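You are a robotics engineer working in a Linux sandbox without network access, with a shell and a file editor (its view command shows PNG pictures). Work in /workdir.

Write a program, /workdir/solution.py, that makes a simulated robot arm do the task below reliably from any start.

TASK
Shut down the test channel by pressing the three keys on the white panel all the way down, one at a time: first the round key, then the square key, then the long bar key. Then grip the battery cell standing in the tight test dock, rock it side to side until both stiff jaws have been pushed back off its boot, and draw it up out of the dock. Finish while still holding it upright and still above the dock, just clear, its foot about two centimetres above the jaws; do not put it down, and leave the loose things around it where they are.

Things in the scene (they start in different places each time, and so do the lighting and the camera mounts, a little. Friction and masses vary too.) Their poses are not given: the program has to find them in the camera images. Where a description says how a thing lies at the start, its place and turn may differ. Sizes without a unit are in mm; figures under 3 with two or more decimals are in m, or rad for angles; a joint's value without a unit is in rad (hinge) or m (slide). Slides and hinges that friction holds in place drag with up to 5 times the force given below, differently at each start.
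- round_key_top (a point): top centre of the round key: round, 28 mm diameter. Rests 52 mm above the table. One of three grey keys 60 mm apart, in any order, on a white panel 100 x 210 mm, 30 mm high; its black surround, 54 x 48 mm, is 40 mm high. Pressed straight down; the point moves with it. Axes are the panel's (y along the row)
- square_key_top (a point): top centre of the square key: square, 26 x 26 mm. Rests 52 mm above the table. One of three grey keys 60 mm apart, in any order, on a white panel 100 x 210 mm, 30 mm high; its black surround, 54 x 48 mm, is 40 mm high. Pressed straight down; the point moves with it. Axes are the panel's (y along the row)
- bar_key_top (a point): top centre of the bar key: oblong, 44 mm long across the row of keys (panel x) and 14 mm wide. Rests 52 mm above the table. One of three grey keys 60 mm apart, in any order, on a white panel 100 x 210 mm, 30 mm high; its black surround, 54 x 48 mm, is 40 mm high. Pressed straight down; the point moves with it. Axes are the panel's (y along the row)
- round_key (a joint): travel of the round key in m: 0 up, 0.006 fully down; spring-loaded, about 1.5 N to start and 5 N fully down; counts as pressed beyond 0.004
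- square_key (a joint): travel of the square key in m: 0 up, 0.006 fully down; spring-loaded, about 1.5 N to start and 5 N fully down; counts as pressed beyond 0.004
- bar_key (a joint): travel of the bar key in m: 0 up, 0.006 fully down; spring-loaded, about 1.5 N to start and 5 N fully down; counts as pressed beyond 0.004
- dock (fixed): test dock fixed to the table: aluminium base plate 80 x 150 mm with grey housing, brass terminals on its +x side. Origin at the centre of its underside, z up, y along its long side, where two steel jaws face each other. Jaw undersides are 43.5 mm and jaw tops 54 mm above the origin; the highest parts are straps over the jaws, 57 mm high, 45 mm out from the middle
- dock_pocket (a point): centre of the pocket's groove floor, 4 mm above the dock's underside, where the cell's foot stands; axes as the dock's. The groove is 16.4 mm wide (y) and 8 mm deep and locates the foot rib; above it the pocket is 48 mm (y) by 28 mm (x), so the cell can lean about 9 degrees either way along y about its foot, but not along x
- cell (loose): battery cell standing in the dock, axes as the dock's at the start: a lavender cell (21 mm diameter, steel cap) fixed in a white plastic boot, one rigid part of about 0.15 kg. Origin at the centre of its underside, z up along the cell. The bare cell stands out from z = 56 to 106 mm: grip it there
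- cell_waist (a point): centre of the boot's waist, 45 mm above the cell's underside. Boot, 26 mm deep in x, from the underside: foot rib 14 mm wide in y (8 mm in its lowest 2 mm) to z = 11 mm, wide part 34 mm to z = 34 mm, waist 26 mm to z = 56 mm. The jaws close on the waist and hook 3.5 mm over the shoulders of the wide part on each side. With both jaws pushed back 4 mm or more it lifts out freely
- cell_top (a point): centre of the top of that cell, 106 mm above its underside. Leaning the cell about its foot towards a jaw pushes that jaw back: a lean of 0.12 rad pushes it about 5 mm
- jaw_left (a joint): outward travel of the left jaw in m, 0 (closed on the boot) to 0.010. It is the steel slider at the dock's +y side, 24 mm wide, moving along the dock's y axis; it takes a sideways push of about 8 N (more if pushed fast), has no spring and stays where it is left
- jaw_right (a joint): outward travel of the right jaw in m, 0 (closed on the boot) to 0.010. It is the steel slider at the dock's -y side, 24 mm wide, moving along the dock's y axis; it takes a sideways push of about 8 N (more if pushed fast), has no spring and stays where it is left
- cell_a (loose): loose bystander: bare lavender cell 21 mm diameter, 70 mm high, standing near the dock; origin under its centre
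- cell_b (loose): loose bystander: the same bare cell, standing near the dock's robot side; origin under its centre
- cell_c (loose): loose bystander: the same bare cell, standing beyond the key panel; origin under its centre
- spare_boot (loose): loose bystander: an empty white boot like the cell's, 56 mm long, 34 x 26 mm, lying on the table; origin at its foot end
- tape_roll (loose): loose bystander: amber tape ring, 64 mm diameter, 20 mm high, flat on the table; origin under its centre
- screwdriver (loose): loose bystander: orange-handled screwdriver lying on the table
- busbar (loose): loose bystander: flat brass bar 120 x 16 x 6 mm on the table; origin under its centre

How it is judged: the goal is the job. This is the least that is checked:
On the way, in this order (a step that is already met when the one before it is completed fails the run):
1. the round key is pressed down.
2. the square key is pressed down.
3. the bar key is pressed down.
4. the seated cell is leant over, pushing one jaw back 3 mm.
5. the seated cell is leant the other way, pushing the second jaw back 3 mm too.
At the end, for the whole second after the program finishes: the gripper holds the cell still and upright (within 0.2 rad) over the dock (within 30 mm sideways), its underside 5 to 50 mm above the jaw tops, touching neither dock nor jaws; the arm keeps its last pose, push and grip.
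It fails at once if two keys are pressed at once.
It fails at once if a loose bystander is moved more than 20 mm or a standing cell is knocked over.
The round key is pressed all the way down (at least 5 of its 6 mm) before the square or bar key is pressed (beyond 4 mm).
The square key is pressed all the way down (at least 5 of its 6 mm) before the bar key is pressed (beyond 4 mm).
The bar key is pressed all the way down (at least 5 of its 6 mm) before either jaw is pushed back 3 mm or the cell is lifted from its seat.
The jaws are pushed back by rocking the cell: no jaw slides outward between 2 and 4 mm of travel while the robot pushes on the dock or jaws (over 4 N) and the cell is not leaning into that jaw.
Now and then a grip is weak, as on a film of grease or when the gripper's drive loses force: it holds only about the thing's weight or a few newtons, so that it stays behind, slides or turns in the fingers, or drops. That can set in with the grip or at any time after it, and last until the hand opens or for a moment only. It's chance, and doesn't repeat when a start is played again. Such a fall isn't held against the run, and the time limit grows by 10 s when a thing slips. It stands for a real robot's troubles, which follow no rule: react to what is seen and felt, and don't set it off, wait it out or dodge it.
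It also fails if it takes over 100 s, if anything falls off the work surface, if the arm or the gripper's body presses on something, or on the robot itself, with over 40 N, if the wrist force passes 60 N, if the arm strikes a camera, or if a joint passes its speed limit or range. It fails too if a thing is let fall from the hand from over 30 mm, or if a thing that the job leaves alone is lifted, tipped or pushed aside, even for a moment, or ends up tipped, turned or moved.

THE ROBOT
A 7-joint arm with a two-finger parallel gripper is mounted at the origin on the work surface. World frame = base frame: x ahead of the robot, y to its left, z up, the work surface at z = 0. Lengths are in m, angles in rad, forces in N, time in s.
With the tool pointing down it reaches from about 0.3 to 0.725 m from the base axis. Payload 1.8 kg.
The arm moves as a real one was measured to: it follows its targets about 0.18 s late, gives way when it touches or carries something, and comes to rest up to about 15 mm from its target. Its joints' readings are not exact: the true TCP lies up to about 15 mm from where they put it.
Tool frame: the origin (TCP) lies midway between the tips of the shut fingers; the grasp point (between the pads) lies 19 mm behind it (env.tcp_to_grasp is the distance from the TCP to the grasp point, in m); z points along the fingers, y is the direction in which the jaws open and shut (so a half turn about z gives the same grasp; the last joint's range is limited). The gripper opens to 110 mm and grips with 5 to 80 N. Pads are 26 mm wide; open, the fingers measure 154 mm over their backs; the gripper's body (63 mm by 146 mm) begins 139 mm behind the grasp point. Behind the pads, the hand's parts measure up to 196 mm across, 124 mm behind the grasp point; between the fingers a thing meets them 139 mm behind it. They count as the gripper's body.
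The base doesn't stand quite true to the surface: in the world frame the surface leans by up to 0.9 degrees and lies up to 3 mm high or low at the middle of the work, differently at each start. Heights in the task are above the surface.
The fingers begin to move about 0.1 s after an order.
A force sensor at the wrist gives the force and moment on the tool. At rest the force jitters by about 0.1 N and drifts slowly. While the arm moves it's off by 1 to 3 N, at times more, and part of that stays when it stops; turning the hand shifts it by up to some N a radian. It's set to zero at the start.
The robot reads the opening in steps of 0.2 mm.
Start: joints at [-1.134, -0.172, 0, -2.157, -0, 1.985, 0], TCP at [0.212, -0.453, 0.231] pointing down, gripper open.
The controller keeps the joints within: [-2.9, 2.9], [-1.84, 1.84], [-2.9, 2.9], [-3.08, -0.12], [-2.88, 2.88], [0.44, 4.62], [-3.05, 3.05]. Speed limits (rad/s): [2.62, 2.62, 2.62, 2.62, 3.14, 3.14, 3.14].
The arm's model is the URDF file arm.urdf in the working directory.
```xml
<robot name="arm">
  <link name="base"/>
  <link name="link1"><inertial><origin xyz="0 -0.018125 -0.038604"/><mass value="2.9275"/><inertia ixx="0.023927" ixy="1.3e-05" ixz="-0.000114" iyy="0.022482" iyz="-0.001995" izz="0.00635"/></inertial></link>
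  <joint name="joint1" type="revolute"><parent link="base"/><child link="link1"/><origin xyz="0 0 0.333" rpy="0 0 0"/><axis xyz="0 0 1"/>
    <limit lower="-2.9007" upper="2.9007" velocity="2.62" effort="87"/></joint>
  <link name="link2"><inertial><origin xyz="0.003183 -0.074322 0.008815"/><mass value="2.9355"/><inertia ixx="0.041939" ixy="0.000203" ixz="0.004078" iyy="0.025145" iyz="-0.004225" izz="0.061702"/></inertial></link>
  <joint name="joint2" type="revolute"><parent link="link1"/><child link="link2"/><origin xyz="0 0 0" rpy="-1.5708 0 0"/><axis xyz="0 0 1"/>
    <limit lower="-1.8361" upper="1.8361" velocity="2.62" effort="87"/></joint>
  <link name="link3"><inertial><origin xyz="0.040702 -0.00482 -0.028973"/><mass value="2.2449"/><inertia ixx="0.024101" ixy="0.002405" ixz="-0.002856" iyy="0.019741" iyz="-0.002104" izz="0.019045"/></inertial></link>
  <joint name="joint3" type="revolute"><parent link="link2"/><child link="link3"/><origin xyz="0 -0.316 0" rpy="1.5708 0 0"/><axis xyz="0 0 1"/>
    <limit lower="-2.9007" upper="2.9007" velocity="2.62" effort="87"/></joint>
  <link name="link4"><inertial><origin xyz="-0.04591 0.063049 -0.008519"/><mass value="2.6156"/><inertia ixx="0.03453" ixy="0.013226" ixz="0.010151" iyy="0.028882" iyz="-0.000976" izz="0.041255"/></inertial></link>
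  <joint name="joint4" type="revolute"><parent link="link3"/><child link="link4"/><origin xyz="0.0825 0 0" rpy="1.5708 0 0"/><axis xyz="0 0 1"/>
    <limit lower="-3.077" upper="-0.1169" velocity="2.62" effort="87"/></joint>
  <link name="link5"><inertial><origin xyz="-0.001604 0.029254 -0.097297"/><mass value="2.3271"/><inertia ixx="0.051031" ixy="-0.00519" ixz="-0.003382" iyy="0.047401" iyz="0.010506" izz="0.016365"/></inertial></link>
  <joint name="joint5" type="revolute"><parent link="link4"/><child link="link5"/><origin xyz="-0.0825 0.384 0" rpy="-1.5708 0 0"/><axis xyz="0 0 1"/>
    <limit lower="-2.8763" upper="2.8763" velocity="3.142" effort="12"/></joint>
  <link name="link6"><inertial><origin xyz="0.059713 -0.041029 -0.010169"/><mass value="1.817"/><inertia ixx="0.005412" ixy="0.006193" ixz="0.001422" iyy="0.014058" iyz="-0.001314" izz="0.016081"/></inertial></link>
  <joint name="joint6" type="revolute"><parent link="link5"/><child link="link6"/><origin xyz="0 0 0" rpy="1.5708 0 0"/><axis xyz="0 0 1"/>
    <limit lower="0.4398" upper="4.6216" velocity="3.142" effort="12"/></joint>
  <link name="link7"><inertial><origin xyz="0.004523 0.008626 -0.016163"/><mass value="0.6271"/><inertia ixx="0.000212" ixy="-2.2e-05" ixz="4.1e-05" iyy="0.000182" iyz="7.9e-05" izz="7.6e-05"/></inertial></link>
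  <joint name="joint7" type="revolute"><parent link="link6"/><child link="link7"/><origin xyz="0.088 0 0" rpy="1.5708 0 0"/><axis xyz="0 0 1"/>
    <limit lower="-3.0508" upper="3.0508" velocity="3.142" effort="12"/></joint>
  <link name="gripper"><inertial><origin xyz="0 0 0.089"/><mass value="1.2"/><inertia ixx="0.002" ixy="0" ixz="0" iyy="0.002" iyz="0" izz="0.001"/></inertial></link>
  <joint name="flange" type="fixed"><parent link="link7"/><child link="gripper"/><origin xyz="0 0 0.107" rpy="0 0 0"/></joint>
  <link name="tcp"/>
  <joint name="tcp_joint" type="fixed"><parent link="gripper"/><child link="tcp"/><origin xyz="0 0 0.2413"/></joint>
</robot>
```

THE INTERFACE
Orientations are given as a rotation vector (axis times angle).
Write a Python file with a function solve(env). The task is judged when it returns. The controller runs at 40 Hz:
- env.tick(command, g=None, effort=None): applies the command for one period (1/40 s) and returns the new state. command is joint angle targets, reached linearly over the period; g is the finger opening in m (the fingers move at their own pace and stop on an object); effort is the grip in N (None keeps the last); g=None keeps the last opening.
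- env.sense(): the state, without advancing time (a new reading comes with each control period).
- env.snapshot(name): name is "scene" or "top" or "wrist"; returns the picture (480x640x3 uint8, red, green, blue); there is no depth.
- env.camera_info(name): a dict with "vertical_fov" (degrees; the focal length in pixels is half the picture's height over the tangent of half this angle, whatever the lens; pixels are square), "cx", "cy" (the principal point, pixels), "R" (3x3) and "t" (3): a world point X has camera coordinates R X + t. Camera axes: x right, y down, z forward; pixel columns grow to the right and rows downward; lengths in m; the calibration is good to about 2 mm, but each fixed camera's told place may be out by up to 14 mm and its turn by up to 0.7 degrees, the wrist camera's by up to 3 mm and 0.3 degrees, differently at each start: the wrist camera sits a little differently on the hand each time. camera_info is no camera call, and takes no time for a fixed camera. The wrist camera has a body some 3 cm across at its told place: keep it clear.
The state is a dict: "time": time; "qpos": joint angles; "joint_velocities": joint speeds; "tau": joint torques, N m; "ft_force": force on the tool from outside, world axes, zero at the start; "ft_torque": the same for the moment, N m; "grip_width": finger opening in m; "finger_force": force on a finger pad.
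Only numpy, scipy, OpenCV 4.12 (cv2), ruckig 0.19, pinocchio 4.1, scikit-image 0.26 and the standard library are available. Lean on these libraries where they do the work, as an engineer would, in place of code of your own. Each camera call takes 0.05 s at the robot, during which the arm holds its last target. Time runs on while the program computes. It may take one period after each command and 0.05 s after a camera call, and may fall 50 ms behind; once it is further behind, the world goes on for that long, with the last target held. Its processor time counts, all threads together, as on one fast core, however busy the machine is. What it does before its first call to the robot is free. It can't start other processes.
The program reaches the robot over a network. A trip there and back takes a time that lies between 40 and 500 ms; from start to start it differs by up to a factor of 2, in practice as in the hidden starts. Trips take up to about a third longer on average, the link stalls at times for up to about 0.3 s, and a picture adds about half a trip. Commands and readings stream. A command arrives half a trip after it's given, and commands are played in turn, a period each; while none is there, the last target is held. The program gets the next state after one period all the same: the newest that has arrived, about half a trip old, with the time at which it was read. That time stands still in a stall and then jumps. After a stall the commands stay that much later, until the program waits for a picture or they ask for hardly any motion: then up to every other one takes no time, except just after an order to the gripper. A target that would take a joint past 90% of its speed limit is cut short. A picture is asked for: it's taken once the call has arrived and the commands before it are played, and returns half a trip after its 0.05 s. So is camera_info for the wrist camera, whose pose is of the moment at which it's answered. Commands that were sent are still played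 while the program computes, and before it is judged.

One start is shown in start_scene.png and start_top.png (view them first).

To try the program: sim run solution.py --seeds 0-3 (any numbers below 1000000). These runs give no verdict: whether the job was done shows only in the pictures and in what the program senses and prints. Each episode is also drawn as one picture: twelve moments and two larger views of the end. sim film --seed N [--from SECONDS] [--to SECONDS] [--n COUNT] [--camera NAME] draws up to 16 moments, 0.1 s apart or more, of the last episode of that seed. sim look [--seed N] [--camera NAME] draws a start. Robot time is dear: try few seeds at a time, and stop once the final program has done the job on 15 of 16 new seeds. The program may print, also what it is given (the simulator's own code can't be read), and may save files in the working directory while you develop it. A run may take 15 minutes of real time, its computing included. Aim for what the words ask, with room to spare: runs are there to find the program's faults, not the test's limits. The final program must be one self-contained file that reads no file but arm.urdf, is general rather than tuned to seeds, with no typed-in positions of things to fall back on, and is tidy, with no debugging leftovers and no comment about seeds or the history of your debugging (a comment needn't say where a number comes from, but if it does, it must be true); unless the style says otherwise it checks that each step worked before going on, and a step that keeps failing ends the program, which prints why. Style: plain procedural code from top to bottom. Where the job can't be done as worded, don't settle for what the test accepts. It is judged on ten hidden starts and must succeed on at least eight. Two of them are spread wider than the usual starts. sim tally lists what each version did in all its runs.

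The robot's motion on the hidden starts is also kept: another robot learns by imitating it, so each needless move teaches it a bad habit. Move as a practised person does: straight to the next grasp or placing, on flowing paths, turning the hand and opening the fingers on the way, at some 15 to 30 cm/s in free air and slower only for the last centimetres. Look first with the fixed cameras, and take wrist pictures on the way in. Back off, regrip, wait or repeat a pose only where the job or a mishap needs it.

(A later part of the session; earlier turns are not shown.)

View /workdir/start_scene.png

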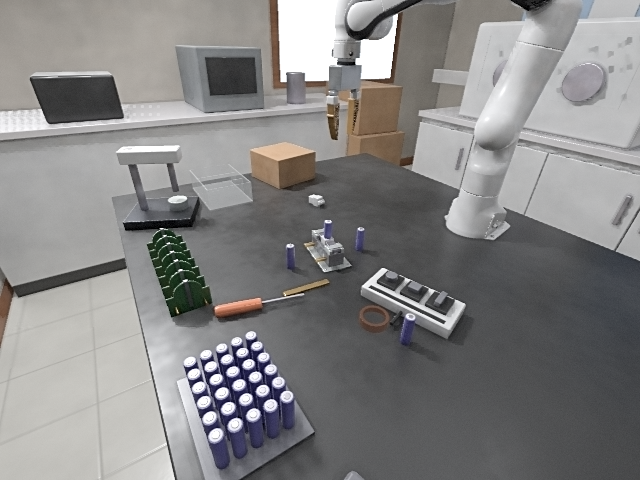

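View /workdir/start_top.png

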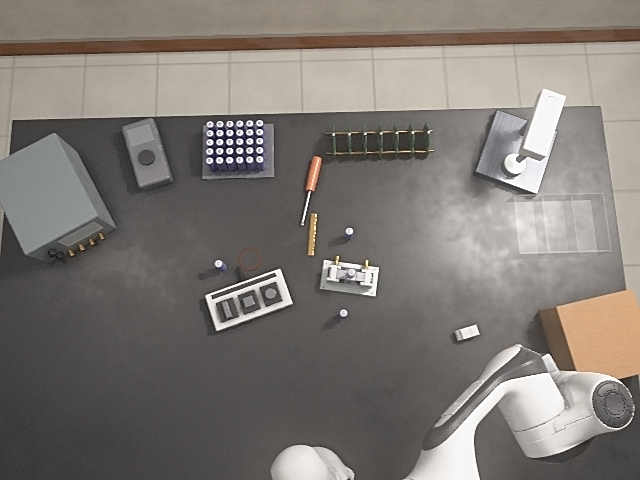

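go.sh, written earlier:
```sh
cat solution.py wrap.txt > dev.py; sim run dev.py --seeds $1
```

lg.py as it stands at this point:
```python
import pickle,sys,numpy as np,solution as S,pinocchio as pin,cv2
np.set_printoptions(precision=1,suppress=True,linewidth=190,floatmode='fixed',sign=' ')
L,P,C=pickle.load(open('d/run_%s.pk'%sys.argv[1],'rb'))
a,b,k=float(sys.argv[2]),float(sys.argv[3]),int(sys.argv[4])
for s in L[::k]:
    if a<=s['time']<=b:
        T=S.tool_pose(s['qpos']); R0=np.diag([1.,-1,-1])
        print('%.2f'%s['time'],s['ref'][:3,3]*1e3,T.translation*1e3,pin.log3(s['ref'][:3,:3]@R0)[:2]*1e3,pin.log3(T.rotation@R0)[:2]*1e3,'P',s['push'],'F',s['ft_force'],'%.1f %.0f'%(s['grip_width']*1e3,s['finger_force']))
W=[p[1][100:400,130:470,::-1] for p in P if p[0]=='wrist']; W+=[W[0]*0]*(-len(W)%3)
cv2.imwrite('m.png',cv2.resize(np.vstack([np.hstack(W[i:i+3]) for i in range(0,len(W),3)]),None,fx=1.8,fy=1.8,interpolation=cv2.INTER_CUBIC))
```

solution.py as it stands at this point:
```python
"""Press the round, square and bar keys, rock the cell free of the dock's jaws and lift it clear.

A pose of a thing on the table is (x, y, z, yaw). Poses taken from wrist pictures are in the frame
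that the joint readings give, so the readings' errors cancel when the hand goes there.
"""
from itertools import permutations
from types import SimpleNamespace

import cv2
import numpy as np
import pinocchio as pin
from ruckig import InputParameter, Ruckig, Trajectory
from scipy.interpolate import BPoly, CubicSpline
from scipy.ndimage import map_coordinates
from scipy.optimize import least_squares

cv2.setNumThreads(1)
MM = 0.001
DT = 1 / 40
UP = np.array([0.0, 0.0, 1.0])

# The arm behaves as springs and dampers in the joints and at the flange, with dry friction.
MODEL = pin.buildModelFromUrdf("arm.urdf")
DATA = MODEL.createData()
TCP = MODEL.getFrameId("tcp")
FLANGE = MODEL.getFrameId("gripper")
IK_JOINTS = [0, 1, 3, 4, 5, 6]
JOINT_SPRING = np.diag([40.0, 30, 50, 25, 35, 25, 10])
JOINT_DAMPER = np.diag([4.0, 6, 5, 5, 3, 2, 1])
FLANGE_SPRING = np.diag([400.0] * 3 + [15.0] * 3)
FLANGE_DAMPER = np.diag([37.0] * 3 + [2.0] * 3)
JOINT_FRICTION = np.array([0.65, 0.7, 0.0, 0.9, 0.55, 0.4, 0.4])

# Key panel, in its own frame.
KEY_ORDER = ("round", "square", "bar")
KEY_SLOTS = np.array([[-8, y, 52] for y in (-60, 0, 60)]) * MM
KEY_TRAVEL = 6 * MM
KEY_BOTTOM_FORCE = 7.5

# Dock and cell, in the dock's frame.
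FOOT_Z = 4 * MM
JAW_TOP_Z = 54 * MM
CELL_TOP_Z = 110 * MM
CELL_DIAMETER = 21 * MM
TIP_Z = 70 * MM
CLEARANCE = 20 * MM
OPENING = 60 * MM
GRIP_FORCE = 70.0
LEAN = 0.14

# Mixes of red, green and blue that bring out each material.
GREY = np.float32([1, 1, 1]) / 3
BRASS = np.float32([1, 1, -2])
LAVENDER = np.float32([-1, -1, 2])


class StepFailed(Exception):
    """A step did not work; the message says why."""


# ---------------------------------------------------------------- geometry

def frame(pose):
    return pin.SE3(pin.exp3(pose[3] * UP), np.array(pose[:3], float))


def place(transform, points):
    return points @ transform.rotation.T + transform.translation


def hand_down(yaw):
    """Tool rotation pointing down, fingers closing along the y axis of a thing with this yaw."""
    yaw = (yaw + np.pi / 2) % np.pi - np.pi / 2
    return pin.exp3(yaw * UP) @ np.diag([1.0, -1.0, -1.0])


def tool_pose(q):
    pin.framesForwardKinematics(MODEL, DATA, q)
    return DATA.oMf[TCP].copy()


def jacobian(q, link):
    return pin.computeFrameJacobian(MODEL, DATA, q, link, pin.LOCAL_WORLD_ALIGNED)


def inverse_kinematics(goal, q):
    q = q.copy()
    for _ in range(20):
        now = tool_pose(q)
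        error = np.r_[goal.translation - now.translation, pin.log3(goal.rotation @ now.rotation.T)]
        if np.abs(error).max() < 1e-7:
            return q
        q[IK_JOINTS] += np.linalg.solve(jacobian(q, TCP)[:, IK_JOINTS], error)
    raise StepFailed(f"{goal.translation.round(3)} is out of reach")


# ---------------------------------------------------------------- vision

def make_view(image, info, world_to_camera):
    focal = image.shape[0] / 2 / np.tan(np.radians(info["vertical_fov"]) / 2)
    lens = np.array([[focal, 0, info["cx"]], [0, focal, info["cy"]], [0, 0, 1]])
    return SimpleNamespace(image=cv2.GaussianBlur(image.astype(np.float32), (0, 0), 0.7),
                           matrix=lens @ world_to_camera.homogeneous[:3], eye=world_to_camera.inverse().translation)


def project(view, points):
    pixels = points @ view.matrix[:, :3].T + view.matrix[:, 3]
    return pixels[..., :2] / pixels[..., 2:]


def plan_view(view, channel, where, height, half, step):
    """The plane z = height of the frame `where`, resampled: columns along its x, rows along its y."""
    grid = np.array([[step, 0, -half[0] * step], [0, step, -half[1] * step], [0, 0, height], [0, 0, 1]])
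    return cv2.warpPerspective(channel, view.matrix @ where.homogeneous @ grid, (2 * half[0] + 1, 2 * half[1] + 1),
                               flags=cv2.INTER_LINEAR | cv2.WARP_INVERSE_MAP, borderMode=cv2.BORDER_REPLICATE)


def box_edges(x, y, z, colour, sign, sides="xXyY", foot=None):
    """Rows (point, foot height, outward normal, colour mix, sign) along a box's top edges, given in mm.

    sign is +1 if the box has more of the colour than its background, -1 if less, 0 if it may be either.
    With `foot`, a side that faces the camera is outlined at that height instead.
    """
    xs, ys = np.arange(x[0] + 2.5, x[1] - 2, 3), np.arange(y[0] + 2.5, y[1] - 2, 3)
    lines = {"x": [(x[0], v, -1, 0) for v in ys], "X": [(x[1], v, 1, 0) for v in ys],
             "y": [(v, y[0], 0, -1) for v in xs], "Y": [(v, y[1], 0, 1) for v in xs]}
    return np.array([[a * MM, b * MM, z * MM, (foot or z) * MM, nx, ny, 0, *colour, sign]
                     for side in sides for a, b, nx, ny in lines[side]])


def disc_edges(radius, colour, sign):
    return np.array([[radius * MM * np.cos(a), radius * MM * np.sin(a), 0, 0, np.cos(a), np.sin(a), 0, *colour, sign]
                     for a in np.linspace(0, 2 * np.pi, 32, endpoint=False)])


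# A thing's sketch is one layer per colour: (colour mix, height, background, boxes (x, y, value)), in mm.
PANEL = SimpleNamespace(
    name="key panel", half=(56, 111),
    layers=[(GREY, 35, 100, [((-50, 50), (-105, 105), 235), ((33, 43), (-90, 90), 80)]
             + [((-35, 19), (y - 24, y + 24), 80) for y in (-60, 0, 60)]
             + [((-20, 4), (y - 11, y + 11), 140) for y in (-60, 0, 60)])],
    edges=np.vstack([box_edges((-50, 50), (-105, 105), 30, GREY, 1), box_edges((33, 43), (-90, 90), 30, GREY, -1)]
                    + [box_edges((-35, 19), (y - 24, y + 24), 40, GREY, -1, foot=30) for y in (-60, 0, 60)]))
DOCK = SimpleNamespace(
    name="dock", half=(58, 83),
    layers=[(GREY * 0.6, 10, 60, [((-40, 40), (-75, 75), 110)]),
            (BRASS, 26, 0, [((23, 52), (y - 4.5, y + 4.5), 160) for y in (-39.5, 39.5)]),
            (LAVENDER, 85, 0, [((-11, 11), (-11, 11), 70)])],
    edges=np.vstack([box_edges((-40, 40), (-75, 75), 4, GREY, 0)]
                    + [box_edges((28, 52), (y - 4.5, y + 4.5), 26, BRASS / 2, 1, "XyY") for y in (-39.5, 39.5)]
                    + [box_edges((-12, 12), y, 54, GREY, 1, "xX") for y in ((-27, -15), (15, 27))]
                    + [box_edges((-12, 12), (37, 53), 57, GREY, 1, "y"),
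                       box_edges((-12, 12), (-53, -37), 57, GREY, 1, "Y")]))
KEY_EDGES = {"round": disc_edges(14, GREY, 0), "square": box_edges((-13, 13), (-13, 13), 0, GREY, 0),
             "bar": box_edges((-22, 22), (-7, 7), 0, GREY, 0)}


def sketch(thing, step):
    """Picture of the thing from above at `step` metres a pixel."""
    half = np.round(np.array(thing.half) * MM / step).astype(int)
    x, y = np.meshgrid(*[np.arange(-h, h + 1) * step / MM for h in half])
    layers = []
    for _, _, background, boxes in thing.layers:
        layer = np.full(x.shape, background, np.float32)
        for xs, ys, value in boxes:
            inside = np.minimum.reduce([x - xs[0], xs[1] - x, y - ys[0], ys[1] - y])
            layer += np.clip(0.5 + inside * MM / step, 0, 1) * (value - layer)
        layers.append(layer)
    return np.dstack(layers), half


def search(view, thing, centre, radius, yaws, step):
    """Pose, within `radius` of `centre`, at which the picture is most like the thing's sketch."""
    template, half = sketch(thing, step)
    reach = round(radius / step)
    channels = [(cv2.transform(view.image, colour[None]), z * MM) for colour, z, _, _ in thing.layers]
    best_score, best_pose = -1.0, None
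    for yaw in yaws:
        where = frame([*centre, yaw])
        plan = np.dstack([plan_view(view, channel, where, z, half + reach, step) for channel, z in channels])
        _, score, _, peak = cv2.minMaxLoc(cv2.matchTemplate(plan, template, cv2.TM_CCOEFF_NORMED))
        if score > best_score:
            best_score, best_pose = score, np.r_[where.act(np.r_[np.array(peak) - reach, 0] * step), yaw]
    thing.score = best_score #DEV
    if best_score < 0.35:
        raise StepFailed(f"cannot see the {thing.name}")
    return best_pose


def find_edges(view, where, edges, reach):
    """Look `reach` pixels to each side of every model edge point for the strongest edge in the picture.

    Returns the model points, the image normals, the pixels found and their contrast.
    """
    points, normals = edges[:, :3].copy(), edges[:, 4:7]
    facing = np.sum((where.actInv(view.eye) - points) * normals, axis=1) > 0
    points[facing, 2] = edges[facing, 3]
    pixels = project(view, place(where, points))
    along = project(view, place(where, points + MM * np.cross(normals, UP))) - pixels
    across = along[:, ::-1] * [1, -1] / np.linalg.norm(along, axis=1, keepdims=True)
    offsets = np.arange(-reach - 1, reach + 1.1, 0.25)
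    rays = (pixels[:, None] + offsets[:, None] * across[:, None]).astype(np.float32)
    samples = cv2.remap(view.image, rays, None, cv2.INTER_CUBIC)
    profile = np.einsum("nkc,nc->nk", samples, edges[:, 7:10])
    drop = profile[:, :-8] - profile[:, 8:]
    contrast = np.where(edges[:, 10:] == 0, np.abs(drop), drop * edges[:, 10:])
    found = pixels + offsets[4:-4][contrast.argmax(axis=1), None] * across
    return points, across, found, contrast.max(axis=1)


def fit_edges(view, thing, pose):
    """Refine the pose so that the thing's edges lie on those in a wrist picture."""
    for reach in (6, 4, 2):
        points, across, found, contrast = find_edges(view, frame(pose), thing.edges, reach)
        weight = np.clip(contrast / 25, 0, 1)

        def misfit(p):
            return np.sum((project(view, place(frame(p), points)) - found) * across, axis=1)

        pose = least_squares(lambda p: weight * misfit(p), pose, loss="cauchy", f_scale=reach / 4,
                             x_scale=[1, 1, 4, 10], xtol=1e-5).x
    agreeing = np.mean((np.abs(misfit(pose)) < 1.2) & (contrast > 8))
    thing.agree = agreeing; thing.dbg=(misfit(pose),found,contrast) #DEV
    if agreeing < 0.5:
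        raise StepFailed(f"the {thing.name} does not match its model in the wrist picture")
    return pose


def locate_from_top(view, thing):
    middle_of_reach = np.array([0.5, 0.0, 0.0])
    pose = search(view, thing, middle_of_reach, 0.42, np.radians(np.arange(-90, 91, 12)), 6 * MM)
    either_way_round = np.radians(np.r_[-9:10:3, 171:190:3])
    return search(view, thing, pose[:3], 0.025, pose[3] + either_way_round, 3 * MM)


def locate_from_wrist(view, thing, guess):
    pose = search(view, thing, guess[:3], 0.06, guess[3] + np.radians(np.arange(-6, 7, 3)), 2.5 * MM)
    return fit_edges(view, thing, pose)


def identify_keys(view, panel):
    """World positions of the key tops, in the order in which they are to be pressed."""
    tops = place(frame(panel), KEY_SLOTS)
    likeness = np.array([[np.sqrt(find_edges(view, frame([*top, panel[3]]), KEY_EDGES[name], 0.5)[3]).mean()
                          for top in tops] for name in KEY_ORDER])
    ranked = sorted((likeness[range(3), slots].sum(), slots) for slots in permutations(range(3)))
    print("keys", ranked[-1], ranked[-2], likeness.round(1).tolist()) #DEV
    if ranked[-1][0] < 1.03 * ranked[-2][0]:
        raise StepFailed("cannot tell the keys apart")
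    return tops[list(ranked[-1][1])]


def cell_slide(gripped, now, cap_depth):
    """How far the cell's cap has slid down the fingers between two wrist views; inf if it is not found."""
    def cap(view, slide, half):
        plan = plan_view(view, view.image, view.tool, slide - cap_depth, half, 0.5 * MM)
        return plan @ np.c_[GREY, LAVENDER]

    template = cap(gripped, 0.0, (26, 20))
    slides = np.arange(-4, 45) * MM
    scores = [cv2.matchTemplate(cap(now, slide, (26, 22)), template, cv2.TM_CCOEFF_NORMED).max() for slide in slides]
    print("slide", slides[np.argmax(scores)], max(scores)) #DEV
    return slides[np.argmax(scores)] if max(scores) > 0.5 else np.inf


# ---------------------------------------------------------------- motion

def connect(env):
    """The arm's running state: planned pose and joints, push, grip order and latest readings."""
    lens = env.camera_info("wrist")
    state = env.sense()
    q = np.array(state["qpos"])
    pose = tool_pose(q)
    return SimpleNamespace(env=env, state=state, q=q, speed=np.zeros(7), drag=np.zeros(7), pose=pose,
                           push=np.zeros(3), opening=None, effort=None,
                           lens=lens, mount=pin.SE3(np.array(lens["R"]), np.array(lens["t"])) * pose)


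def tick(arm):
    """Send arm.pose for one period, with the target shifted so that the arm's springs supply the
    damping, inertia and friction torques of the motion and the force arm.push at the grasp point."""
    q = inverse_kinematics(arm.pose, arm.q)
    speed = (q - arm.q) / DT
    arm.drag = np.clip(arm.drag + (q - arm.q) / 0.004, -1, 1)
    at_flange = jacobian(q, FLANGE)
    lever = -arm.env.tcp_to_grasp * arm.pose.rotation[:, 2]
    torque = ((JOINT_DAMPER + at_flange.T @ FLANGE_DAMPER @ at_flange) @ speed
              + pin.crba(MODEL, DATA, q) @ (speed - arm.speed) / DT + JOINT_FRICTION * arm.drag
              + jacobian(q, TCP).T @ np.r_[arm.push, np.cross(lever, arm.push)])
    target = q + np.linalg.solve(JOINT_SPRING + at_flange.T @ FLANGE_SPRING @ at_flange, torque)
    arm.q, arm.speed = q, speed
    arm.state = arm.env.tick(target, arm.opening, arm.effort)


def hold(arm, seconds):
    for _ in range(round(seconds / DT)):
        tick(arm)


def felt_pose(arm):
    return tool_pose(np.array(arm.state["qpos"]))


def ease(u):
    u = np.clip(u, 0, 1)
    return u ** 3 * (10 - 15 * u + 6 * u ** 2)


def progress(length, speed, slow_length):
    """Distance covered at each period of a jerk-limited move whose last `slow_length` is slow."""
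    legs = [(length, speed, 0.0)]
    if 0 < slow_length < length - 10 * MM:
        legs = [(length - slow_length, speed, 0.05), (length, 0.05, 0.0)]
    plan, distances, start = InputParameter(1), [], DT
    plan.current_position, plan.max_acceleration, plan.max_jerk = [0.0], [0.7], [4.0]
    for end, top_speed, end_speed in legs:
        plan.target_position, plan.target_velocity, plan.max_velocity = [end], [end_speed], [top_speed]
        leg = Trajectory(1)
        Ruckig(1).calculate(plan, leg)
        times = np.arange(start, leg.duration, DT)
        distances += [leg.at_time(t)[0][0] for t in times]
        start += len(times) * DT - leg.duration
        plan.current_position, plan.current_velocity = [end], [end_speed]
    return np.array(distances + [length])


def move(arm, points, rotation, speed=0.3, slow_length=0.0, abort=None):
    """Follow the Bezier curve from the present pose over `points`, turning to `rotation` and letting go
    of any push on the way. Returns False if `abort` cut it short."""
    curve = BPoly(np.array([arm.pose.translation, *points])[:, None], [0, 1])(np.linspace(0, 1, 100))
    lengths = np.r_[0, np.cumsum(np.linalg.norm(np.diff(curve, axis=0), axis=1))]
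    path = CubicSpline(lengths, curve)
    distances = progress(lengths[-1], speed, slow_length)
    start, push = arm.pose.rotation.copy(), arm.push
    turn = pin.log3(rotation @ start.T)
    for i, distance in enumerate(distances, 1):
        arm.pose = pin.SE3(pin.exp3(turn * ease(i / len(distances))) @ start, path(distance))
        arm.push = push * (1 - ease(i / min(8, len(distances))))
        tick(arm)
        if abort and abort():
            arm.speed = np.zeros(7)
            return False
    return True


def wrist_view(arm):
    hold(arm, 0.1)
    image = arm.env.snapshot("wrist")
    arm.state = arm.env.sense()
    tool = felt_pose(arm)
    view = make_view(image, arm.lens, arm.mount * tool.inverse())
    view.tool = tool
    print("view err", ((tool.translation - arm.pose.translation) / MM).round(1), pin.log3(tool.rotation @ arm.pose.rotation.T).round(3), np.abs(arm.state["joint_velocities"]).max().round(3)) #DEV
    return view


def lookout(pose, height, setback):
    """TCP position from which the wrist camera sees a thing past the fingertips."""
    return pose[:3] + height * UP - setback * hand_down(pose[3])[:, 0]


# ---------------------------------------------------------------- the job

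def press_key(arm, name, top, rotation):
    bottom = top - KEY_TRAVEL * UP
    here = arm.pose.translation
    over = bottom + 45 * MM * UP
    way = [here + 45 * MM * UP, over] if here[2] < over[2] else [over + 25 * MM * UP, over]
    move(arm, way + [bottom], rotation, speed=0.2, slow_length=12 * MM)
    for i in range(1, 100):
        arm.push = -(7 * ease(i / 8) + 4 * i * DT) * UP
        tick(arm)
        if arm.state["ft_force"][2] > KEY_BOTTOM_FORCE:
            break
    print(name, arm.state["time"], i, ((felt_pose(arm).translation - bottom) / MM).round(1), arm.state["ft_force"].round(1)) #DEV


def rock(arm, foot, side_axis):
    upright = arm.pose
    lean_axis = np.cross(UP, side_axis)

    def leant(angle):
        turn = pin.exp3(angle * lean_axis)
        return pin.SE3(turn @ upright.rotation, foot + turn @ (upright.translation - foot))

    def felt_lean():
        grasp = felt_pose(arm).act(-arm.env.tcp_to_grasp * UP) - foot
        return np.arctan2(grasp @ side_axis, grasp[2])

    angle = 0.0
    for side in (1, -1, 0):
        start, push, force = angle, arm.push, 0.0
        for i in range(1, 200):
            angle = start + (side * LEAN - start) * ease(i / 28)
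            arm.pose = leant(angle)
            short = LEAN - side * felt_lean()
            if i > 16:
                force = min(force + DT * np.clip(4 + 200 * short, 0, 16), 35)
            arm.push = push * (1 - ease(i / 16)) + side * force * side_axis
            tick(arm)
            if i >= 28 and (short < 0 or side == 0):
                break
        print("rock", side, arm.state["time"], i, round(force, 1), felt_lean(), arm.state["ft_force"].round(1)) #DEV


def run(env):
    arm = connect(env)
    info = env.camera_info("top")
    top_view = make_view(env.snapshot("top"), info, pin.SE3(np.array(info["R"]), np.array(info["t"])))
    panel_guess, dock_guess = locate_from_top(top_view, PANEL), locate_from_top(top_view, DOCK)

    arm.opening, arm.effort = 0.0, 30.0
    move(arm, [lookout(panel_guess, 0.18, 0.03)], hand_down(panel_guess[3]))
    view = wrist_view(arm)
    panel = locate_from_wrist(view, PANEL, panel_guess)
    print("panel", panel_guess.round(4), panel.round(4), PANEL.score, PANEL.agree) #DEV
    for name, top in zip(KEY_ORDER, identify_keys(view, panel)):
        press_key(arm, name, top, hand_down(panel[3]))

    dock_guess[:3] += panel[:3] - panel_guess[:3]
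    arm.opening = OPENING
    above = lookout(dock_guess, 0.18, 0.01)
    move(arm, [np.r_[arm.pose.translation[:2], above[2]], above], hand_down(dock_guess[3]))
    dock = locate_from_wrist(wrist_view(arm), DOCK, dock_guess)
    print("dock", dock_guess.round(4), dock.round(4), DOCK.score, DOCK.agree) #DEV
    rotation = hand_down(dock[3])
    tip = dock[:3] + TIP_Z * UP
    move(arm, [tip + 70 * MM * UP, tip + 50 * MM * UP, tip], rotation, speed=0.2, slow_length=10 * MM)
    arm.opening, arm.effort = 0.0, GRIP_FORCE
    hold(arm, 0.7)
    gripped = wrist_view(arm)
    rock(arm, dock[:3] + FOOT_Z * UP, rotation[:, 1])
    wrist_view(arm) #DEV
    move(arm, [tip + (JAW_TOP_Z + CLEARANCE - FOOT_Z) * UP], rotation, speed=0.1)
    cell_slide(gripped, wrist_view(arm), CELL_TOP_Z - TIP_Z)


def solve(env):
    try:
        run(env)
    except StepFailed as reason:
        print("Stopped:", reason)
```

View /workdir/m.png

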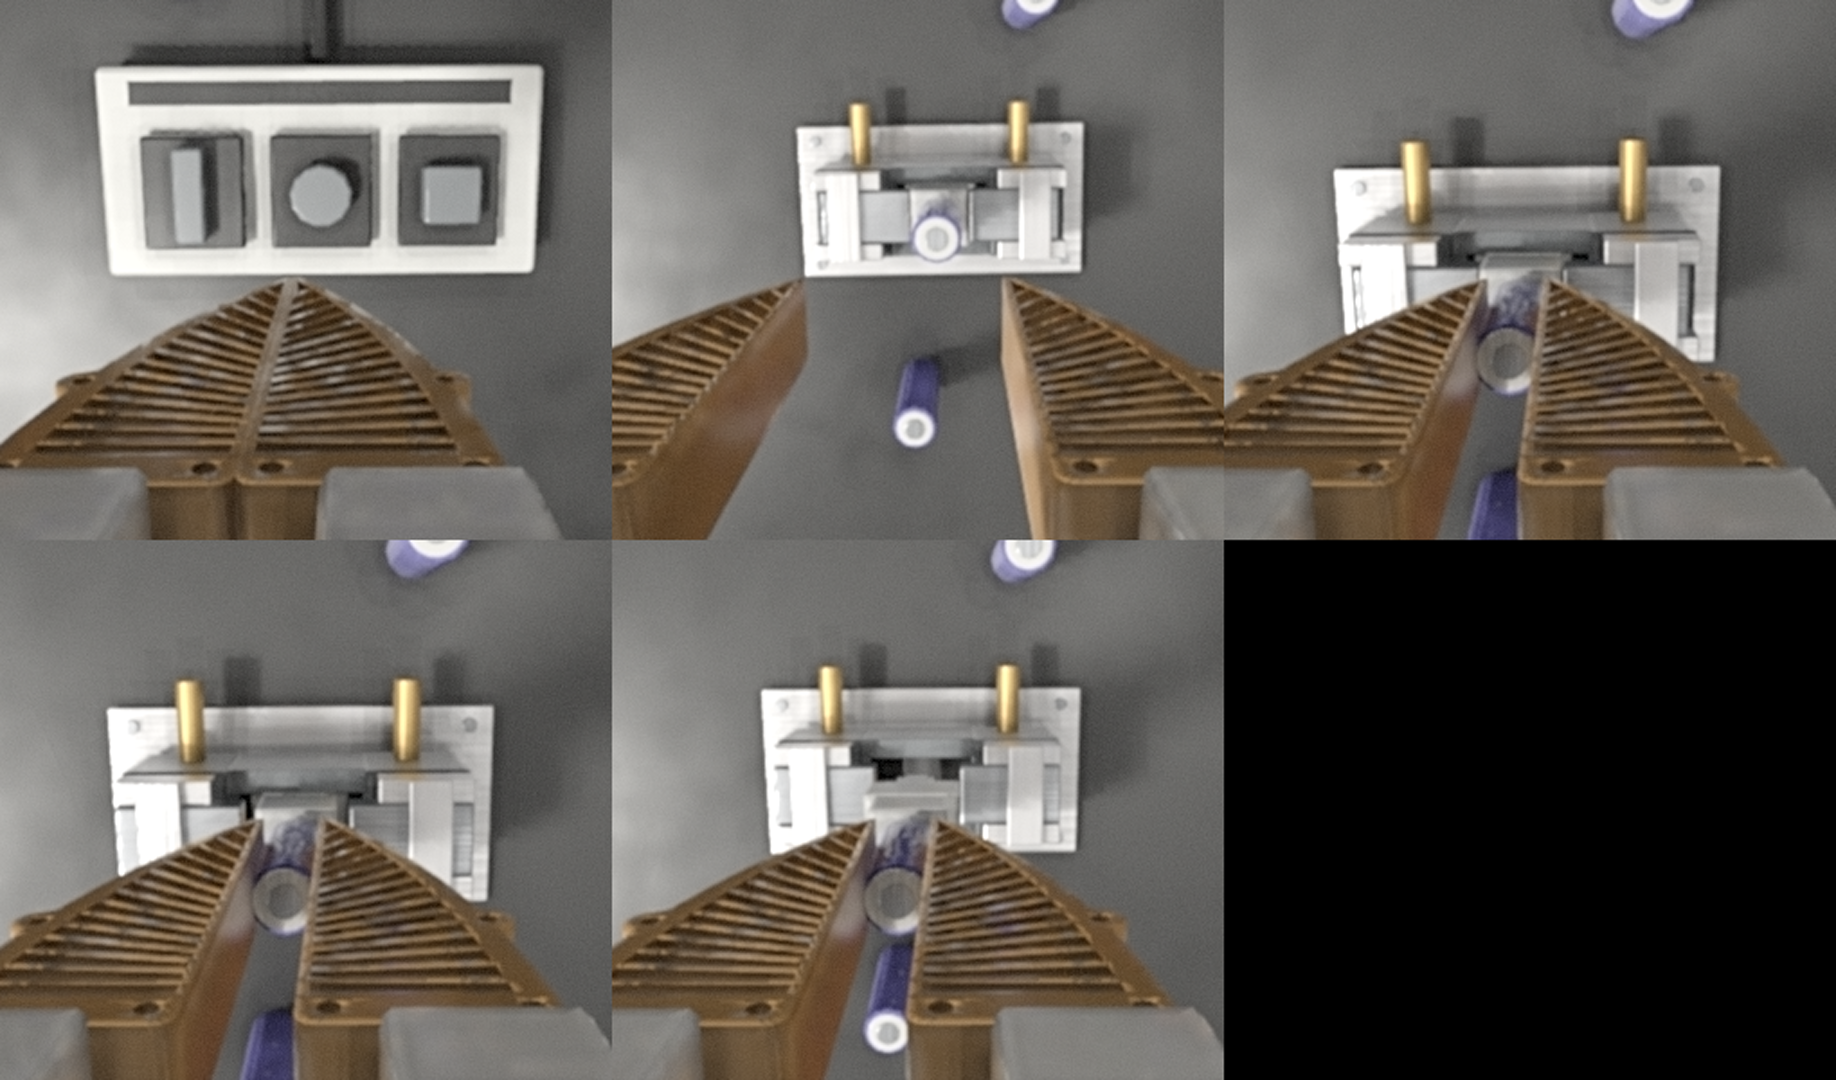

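```bash
cd /workdir; python3 - <<'E'
s=open('solution.py').read()
i=s.index("def move(arm"); j=s.index("def wrist_view")
s=s[:i]+'''def move(arm, points, rotation, speed=0.3, slow_length=0.0, watch=None):
    """Follow the Bezier curve from the present pose over `points`, turning to `rotation` and letting go
    of any push on the way. `watch` is called every period; if it returns true the arm brakes and stops.
    Returns whether the move was completed."""
    curve = BPoly(np.array([arm.pose.translation, *points])[:, None], [0, 1])(np.linspace(0, 1, 100))
    lengths = np.r_[0, np.cumsum(np.linalg.norm(np.diff(curve, axis=0), axis=1) + 1e-9)]
    path = CubicSpline(lengths, curve)
    distances = np.r_[0, progress(lengths[-1], speed, slow_length)]
    last = len(distances) - 1
    start, push = arm.pose.rotation.copy(), arm.push
    turn = pin.log3(rotation @ start.T)
    step, rate, braking = 0.0, 1.0, False
    while step < last and rate > 0:
        step += rate
        arm.pose = pin.SE3(pin.exp3(turn * ease(step / last)) @ start,
                           path(np.interp(step, np.arange(last + 1), distances)))
        arm.push = push * (1 - ease(step / min(8, last)))
        braking = (watch is not None and bool(watch())) or braking
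        rate -= 0.25 * braking
        tick(arm)
    return not braking


'''+s[j:]
s=s.replace("push=np.zeros(3), opening","push=np.zeros(3), load=0.0, opening")
s=s.replace('''    lever = -arm''','''    force = arm.push + arm.load * UP
    lever = -arm''').replace("np.r_[arm.push, np.cross(lever, arm.push)]","np.r_[force, np.cross(lever, force)]")
s=s.replace("and the force arm.push at the grasp point.","and, at the grasp point, the push and the load.")
s=s.replace("planned pose and joints, push, grip order","planned pose and joints, push, load, grip order")
s=s.replace("LEAN = 0.14\n","LEAN = 0.135\nMAX_ROCK_FORCE = 32.0\nCELL_WEIGHT = 1.5\n")
i=s.index("def press_key"); j=s.index("def solve")
s=s[:i]+'''def press_key(arm, name, top, rotation):
    """Come down on the key and press until its end stop is felt."""
    bottom = top - KEY_TRAVEL * UP
    over = bottom + 45 * MM * UP
    here = arm.pose.translation
    way = [here + 45 * MM * UP, over] if here[2] < over[2] else [over + 25 * MM * UP, over]
    free_force = []

    def lean_on_key():
        depth = top[2] - arm.pose.translation[2]
        if depth > 0 and free_force:
            arm.push = -8 * ease(depth / KEY_TRAVEL) * UP
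        elif felt_pose(arm).translation[2] > top[2] + 8 * MM and arm.pose.translation[2] > top[2] + 8 * MM:
            free_force.append(arm.state["ft_force"][2])

    move(arm, way + [bottom], rotation, speed=0.2, slow_length=12 * MM, watch=lean_on_key)
    for i in range(80):
        arm.push = -(8 + 5 * i * DT) * UP
        tick(arm)
        if arm.state["ft_force"][2] - np.median(free_force) > KEY_BOTTOM_FORCE:
            break
    else:
        raise StepFailed(f"the {name} key's end stop was not felt")
    miss = felt_pose(arm).translation - bottom
    print(name, arm.state["time"], i, (miss / MM).round(1), arm.state["ft_force"].round(1), np.median(free_force).round(1)) #DEV


def grip_is_firm(arm):
    return (arm.state["finger_force"] > 0.4 * GRIP_FORCE
            and -8 * MM < arm.state["grip_width"] - CELL_DIAMETER < 2 * MM)


def rock(arm, foot, lean):
    """Lean the gripped cell about its foot to each side, pushing as hard as each jaw needs, and back
    upright. Returns whether both leans were reached with a firm grip."""
    upright = arm.pose
    sideways = upright.rotation[:, 1]
    grasp_point = -arm.env.tcp_to_grasp * UP
    middle = felt_pose(arm).act(grasp_point)
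    angle = 0.0

    def lean_to(goal, periods):
        nonlocal angle
        side, start, push, force = np.sign(goal), angle, arm.push, 0.0
        for i in range(1, 200):
            angle = start + (goal - start) * ease(i / periods)
            turn = pin.exp3(angle * np.cross(UP, sideways))
            arm.pose = pin.SE3(turn @ upright.rotation, foot + turn @ (upright.translation - foot))
            reached = side * (felt_pose(arm).act(grasp_point) - middle) @ sideways / (middle - foot)[2]
            if side * angle > lean / 3:
                force = min(force + DT * np.clip(6 + 200 * (lean - reached), 0, 16), MAX_ROCK_FORCE)
            arm.push = push * (1 - ease(i / 14)) + side * force * sideways
            tick(arm)
            if i >= periods and (side == 0 or reached > lean or not grip_is_firm(arm)):
                break
        print("rock", side, arm.state["time"], i, round(force, 1), round(reached, 3), arm.state["ft_force"].round(1), arm.state["grip_width"], arm.state["finger_force"]) #DEV
        return reached > 0.8 * lean and grip_is_firm(arm)

    done = lean_to(lean, 24) and lean_to(-lean, 32)
    lean_to(0.0, 22)
    return done


def run(env):
    arm = connect(env)
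    info = env.camera_info("top")
    top_view = make_view(env.snapshot("top"), info, pin.SE3(np.array(info["R"]), np.array(info["t"])))
    panel_guess, dock_guess = locate_from_top(top_view, PANEL), locate_from_top(top_view, DOCK)

    arm.opening, arm.effort = 0.0, 30.0
    move(arm, [lookout(panel_guess, 0.18, 0.03)], hand_down(panel_guess[3]))
    view = wrist_view(arm)
    panel = locate_from_wrist(view, PANEL, panel_guess)
    print("panel", panel_guess.round(4), panel.round(4), PANEL.score, PANEL.agree) #DEV
    for name, top in zip(KEY_ORDER, identify_keys(view, panel)):
        press_key(arm, name, top, hand_down(panel[3]))

    def open_once_clear():
        if arm.pose.translation[2] > panel[2] + 0.11:
            arm.opening = OPENING

    dock_guess[:3] += panel[:3] - panel_guess[:3]
    above = lookout(dock_guess, 0.18, 0.01)
    move(arm, [np.r_[arm.pose.translation[:2], above[2]], above], hand_down(dock_guess[3]), watch=open_once_clear)
    dock = locate_from_wrist(wrist_view(arm), DOCK, dock_guess)
    print("dock", dock_guess.round(4), dock.round(4), DOCK.score, DOCK.agree) #DEV
    rotation = hand_down(dock[3])
    tip = dock[:3] + (TIP_Z - 2 * MM) * UP
    move(arm, [tip + 70 * MM * UP, tip + 50 * MM * UP, tip], rotation, speed=0.2, slow_length=10 * MM)
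    arm.opening, arm.effort = 0.0, GRIP_FORCE
    hold(arm, 0.3)
    gripped = wrist_view(arm)
    print("grip", grip_is_firm(arm), arm.state["grip_width"], arm.state["finger_force"]) #DEV
    rock(arm, dock[:3] + FOOT_Z * UP, LEAN)
    arm.load = CELL_WEIGHT
    move(arm, [gripped.tool.translation + (JAW_TOP_Z + CLEARANCE - FOOT_Z) * UP], rotation, speed=0.1)
    cell_slide(gripped, wrist_view(arm), CELL_TOP_Z - TIP_Z)
    print("end", arm.state["grip_width"], arm.state["finger_force"], arm.state["ft_force"].round(1)) #DEV


'''+s[j:]
open('solution.py','w').write(s)
E
cat > an.py <<'E'
# offline audit: jaw travel, lift, fingertip offset
import pickle,sys,numpy as np,solution as S,pinocchio as pin,cv2,io,contextlib
np.set_printoptions(precision=1,suppress=True,linewidth=190)
rows=[]
for name in sys.argv[1:]:
    L,P,C=pickle.load(open('d/run_%s.pk'%name,'rb'))
    mount=pin.SE3(C['wrist']['R'],C['wrist']['t'])*S.tool_pose(P[0][2]['qpos'])
    V=[]
    for n,im,s in P:
        if n=='wrist':
            T=S.tool_pose(s['qpos']); v=S.make_view(im,C['wrist'],mount*T.inverse()); v.tool=T; V.append(v)
    tv=S.make_view(P[0][1],C['top'],pin.SE3(C['top']['R'],C['top']['t']))
    g=S.locate_from_top(tv,S.DOCK); d0=S.locate_from_wrist(V[1],S.DOCK,g)
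    try: d=S.fit_edges(V[-1],S.DOCK,d0)
    except S.StepFailed: d=d0
    pl=S.plan_view(V[-1],V[-1].image,S.frame(d),.054,(140,200),.0003).transpose(1,0,2)[::-1,::-1].copy()
    for y in (13.5,17.5,20.5):
        for sg in(1,-1): cv2.line(pl,(int(200+sg*y/.3),85),(int(200+sg*y/.3),98),(255,0,0) if y==17.5 else (0,255,0))
    cv2.putText(pl,name,(0,20),0,.7,(255,255,0),2)
    # open fingertips in the tool plane z=0
    tp=S.plan_view(V[1],V[1].image,V[1].tool,0,(100,200),.0002); br=(tp[...,0]-tp[...,2])/(tp.sum(2)+1)>.09
    a=[]
    for half in (slice(0,200),slice(200,401)):
        ys,xs=np.nonzero(cv2.morphologyEx(br[half].astype('u1'),cv2.MORPH_OPEN,np.ones((3,3))))
        m=xs>=xs.max()-8; a.append([(xs.max()-100)*.2,(ys[m].mean()+half.start-200)*.2])
    print(name,'tips',np.mean(a,0),'dock drift',(d-d0)*1e3,'lift',(V[-1].tool.translation-V[-2].tool.translation)*1e3,'tip in dock',S.frame(d).actInv(V[-1].tool.translation)*1e3,'T %.1f'%L[-1]['time'],'maxF %.0f'%max(np.linalg.norm(s['ft_force']) for s in L))
    c=lambda v:cv2.resize(v.image[120:360,140:480],(401,281))
    rows.append(np.hstack([c(V[0]),c(V[1]),c(V[-1]),pl])[...,::-1])
cv2.imwrite('m.png',np.vstack(rows).clip(0,255).astype('u1'))
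E
sh go.sh 1-4 | tee out.txt; python3 an.py $(grep -o 'run_....' out.txt | cut -c5-)
```

View /workdir/m.png

```text
seed 1: ran (18.27 s, 0.54 s of it while the program computed)
  peaks (forces smoothed over 0.04 s; joint_speed as a share of its limit): {'wrist_N': 37.38, 'joint_speed': 0.31}
  printed:
    view err [-0.1 -0.4  0.9] [ 0.003 -0.003 -0.   ] 0.002
    panel [ 0.5428  0.2941  0.     -0.1571] [ 0.5675  0.2755  0.0055 -0.154 ] 0.8728609681129456 1.0
    keys (np.float64(20.80942664323001), (0, 1, 2)) (np.float64(18.09353494753722), (1, 0, 2)) [[6.8, 5.8, 2.2], [5.3, 7.0, 1.8], [1.9, 1.3, 7.0]]
    round 6.4083 9 [ 0.5  0.9 -0.8] [-0.2  1.5 11.5] 0.2
    square 7.875 10 [-1.  -2.  -0.8] [-0.2  0.3 12.8] 0.8
    bar 9.3417 10 [-1.1 -2.5 -0.5] [-0.2  0.1 11.4] -0.1
    view err [-0.5  0.4  1.2] [-0.002 -0.005 -0.01 ] 0.003
    dock [ 0.6529 -0.0432  0.0055  0.4189] [ 0.65   -0.0526  0.0085  0.4023] 0.5609687566757202 0.8701923076923077
    view err [ 1.1 -0.3  2.7] [-0.002 -0.003  0.   ] 0.003
    grip True 0.01744 69.98806279851124
    rock 1.0 14.6333 24 6.0 0.042 [-0.8  5.4  0.6] 0.018312000000000002 15.731237554414719
    rock 0.0 15.2 22 0.0 0.0 [ 0.1  0.4 -0.4] 0.015260000000000001 69.81231408775784
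    view err [ -2.5   1.7 -62.6] [ 0.003  0.025 -0.   ] 0.003
    slide 0.0 0.92271537
    end 0.015260000000000001 69.4967889378313 [  5.5   1.6 -36.9]
    d/run_5fb6.pk
seed 2: ran (20.95 s, 0.47 s of it while the program computed)
  peaks (forces smoothed over 0.04 s; joint_speed as a share of its limit): {'wrist_N': 12.63, 'joint_speed': 0.3}
  printed:
    view err [-0.2  0.1  1. ] [ 0.004 -0.004  0.   ] 0.002
    panel [0.5836 0.2973 0.     0.733 ] [0.5777 0.287  0.0072 0.7092] 0.7987009286880493 0.8468992248062015
    keys (np.float64(22.89208199339982), (0, 1, 2)) (np.float64(19.884059437844925), (1, 0, 2)) [[7.5, 6.5, 3.0], [5.8, 7.7, 2.6], [2.1, 1.5, 7.6]]
    round 6.4167 12 [ 0.9  1.2 -0.1] [-2.   0.5 14.8] 0.5
    square 7.9667 13 [ 1.6 -0.5  0.6] [-2.9 -1.8 10. ] 0.8
    bar 9.4667 11 [ 1.7 -0.7  0.5] [-1.2 -1.1 14.1] -0.6
    view err [0.  0.7 1. ] [-0.002 -0.006 -0.01 ] 0.003
    dock [ 0.4471 -0.2148  0.0072  0.2618] [ 0.4426 -0.2195  0.0048  0.2362] 0.5086410641670227 0.9230769230769231
    view err [1.2 0.3 2.3] [-0.002 -0.003  0.001] 0.002
    grip True 0.01744 69.81502725742757
    rock 1.0 16.025 58 14.0 0.135 [-2.6 11.9  1.2] 0.01744 69.85160761512816
    rock -1.0 17.3583 53 11.1 0.138 [ 0.7 -5.7  2.9] 0.01744 69.83141651842743
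    rock 0.0 17.9083 22 0.0 0.0 [ 0.6 -1.5  1.5] 0.01744 69.85655152006075
    view err [ 0.3 -0.9 -1.2] [-0.005  0.001 -0.008] 0.002
    slide 0.0 0.98403823
    end 0.01744 69.82470644870773 [ 0.3  0.3 -1.9]
    d/run_d46c.pk
seed 3: ran (19.4 s, 0.53 s of it while the program computed)
  peaks (forces smoothed over 0.04 s; joint_speed as a share of its limit): {'wrist_N': 11.9, 'joint_speed': 0.3}
  printed:
    view err [1.6 0.5 0.4] [ 0.003 -0.01   0.001] 0.002
    panel [0.539  0.1611 0.     0.2618] [0.5504 0.1713 0.004  0.2745] 0.8108833432197571 0.936046511627907
    keys (np.float64(23.7125935640155), (0, 2, 1)) (np.float64(20.367151882561856), (2, 0, 1)) [[7.7, 2.9, 6.5], [5.8, 2.2, 8.0], [2.3, 8.0, 1.6]]
    round 5.8583 9 [ 0.8  1.6 -1.6] [-0.5 -0.1  7.4] -0.2
    square 7.5667 8 [ 0.8 -0.7 -1.7] [-0.4 -0.9  9.6] 0.3
    bar 9.0417 10 [ 0.9  1.3 -1.8] [-1.8  0.4 12.2] 1.1
    view err [-0.2  0.7  1. ] [-0.002 -0.005 -0.01 ] 0.003
    dock [ 0.5785 -0.1265  0.004  -0.1047] [ 0.5755 -0.1342  0.0063 -0.0917] 0.5152304172515869 0.8605769230769231
    view err [1.5 0.2 2.5] [-0.002 -0.004 -0.01 ] 0.002
    grip True 0.01744 69.99723578745034
    rock 1.0 14.2417 38 9.7 0.136 [ 0.7  7.8 -0.1] 0.01744 70.00323041109368
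    rock -1.0 15.75 60 12.8 0.135 [-1.3 -8.9  1.8] 0.01744 69.99973165802658
    rock 0.0 16.2917 22 0.0 0.0 [-1.1 -7.1  1.2] 0.01744 70.02811895334162
    view err [ 0.7 -1.6 -0. ] [-0.007 -0.002 -0.009] 0.002
    slide 0.0 0.953571
    end 0.01744 69.9974710168317 [-0.   0.3 -2. ]
    d/run_4e18.pk
seed 4: ran (19.41 s, 0.47 s of it while the program computed)
  peaks (forces smoothed over 0.04 s; joint_speed as a share of its limit): {'wrist_N': 11.87, 'joint_speed': 0.29}
  printed:
    view err [-0.1 -0.1  0.9] [ 0.004 -0.004  0.001] 0.005
    panel [0.5735 0.268  0.     0.7854] [0.5942 0.2699 0.0051 0.7777] 0.8625940680503845 0.998062015503876
    keys (np.float64(20.358478716979178), (2, 1, 0)) (np.float64(17.522791800163102), (1, 2, 0)) [[2.5, 5.6, 7.1], [1.9, 6.8, 5.4], [6.5, 1.6, 2.1]]
    round 6.15 5 [0.8 0.9 2.2] [ 1.3 -0.3 10.2] 0.2
    square 7.5083 6 [-1.6  0.7  1.9] [-0.9  0.1 14.7] 0.7
    bar 8.8917 6 [-1.9  1.   1.8] [-0.4  0.8 15.1] 1.4
    view err [ 1.8 -0.5  0.4] [-0.     0.003 -0.001] 0.003
    dock [ 0.5735 -0.0782  0.0051 -0.3665] [ 0.577  -0.0883  0.0102 -0.3777] 0.5901387333869934 0.9423076923076923
    view err [ 1.2 -0.4  2.5] [-0.002 -0.003 -0.005] 0.001
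    grip True 0.017658 69.99553102359641
    rock 1.0 14.3333 49 11.8 0.135 [3.8 9.7 1.4] 0.01744 70.01796632248443
    rock -1.0 15.8833 62 12.5 0.136 [ -2.9 -10.5   1.3] 0.017658 70.01385492738336
    rock 0.0 16.3833 22 0.0 0.0 [-0.7 -0.6  1.3] 0.017658 70.00820670858957
    view err [ 0.6 -0.7 -0.9] [-0.006 -0.001 -0.008] 0.003
    slide 0.0 0.9601659
    end 0.017658 70.00027597532608 [ 0.8 -0.1 -2. ]
    d/run_be7f.pk
seed 1 drawn, picture: /workdir/pics/film_7_1.png
seed 2 drawn, picture: /workdir/pics/film_7_2.png
seed 3 drawn, picture: /workdir/pics/film_7_3.png
seed 4 drawn, picture: /workdir/pics/film_7_4.png
4 run
5fb6 tips [ 9.4 -2.9] dock drift [ 0.1  0.8 -0.5  1.9] lift [-2.5  1.7  7.4] tip in dock [-1.1  1.  78.7] T 16.4 maxF 37
d46c tips [10.1 -0.6] dock drift [-0.   0.6 -1.  -1.7] lift [ 0.3 -0.9 68.8] tip in dock [  1.2  -1.4 140.1] T 19.0 maxF 15
4e18 tips [12.  -0.3] dock drift [-0.3  0.2 -0.5  0.9] lift [ 0.7 -1.6 70. ] tip in dock [  2.6  -1.4 141. ] T 17.4 maxF 12
be7f tips [12.3 -0.5] dock drift [-0.1 -0.1 -1.  -0.1] lift [ 0.6 -0.7 69.1] tip in dock [  2.1  -0.3 140.6] T 17.6 maxF 15
```

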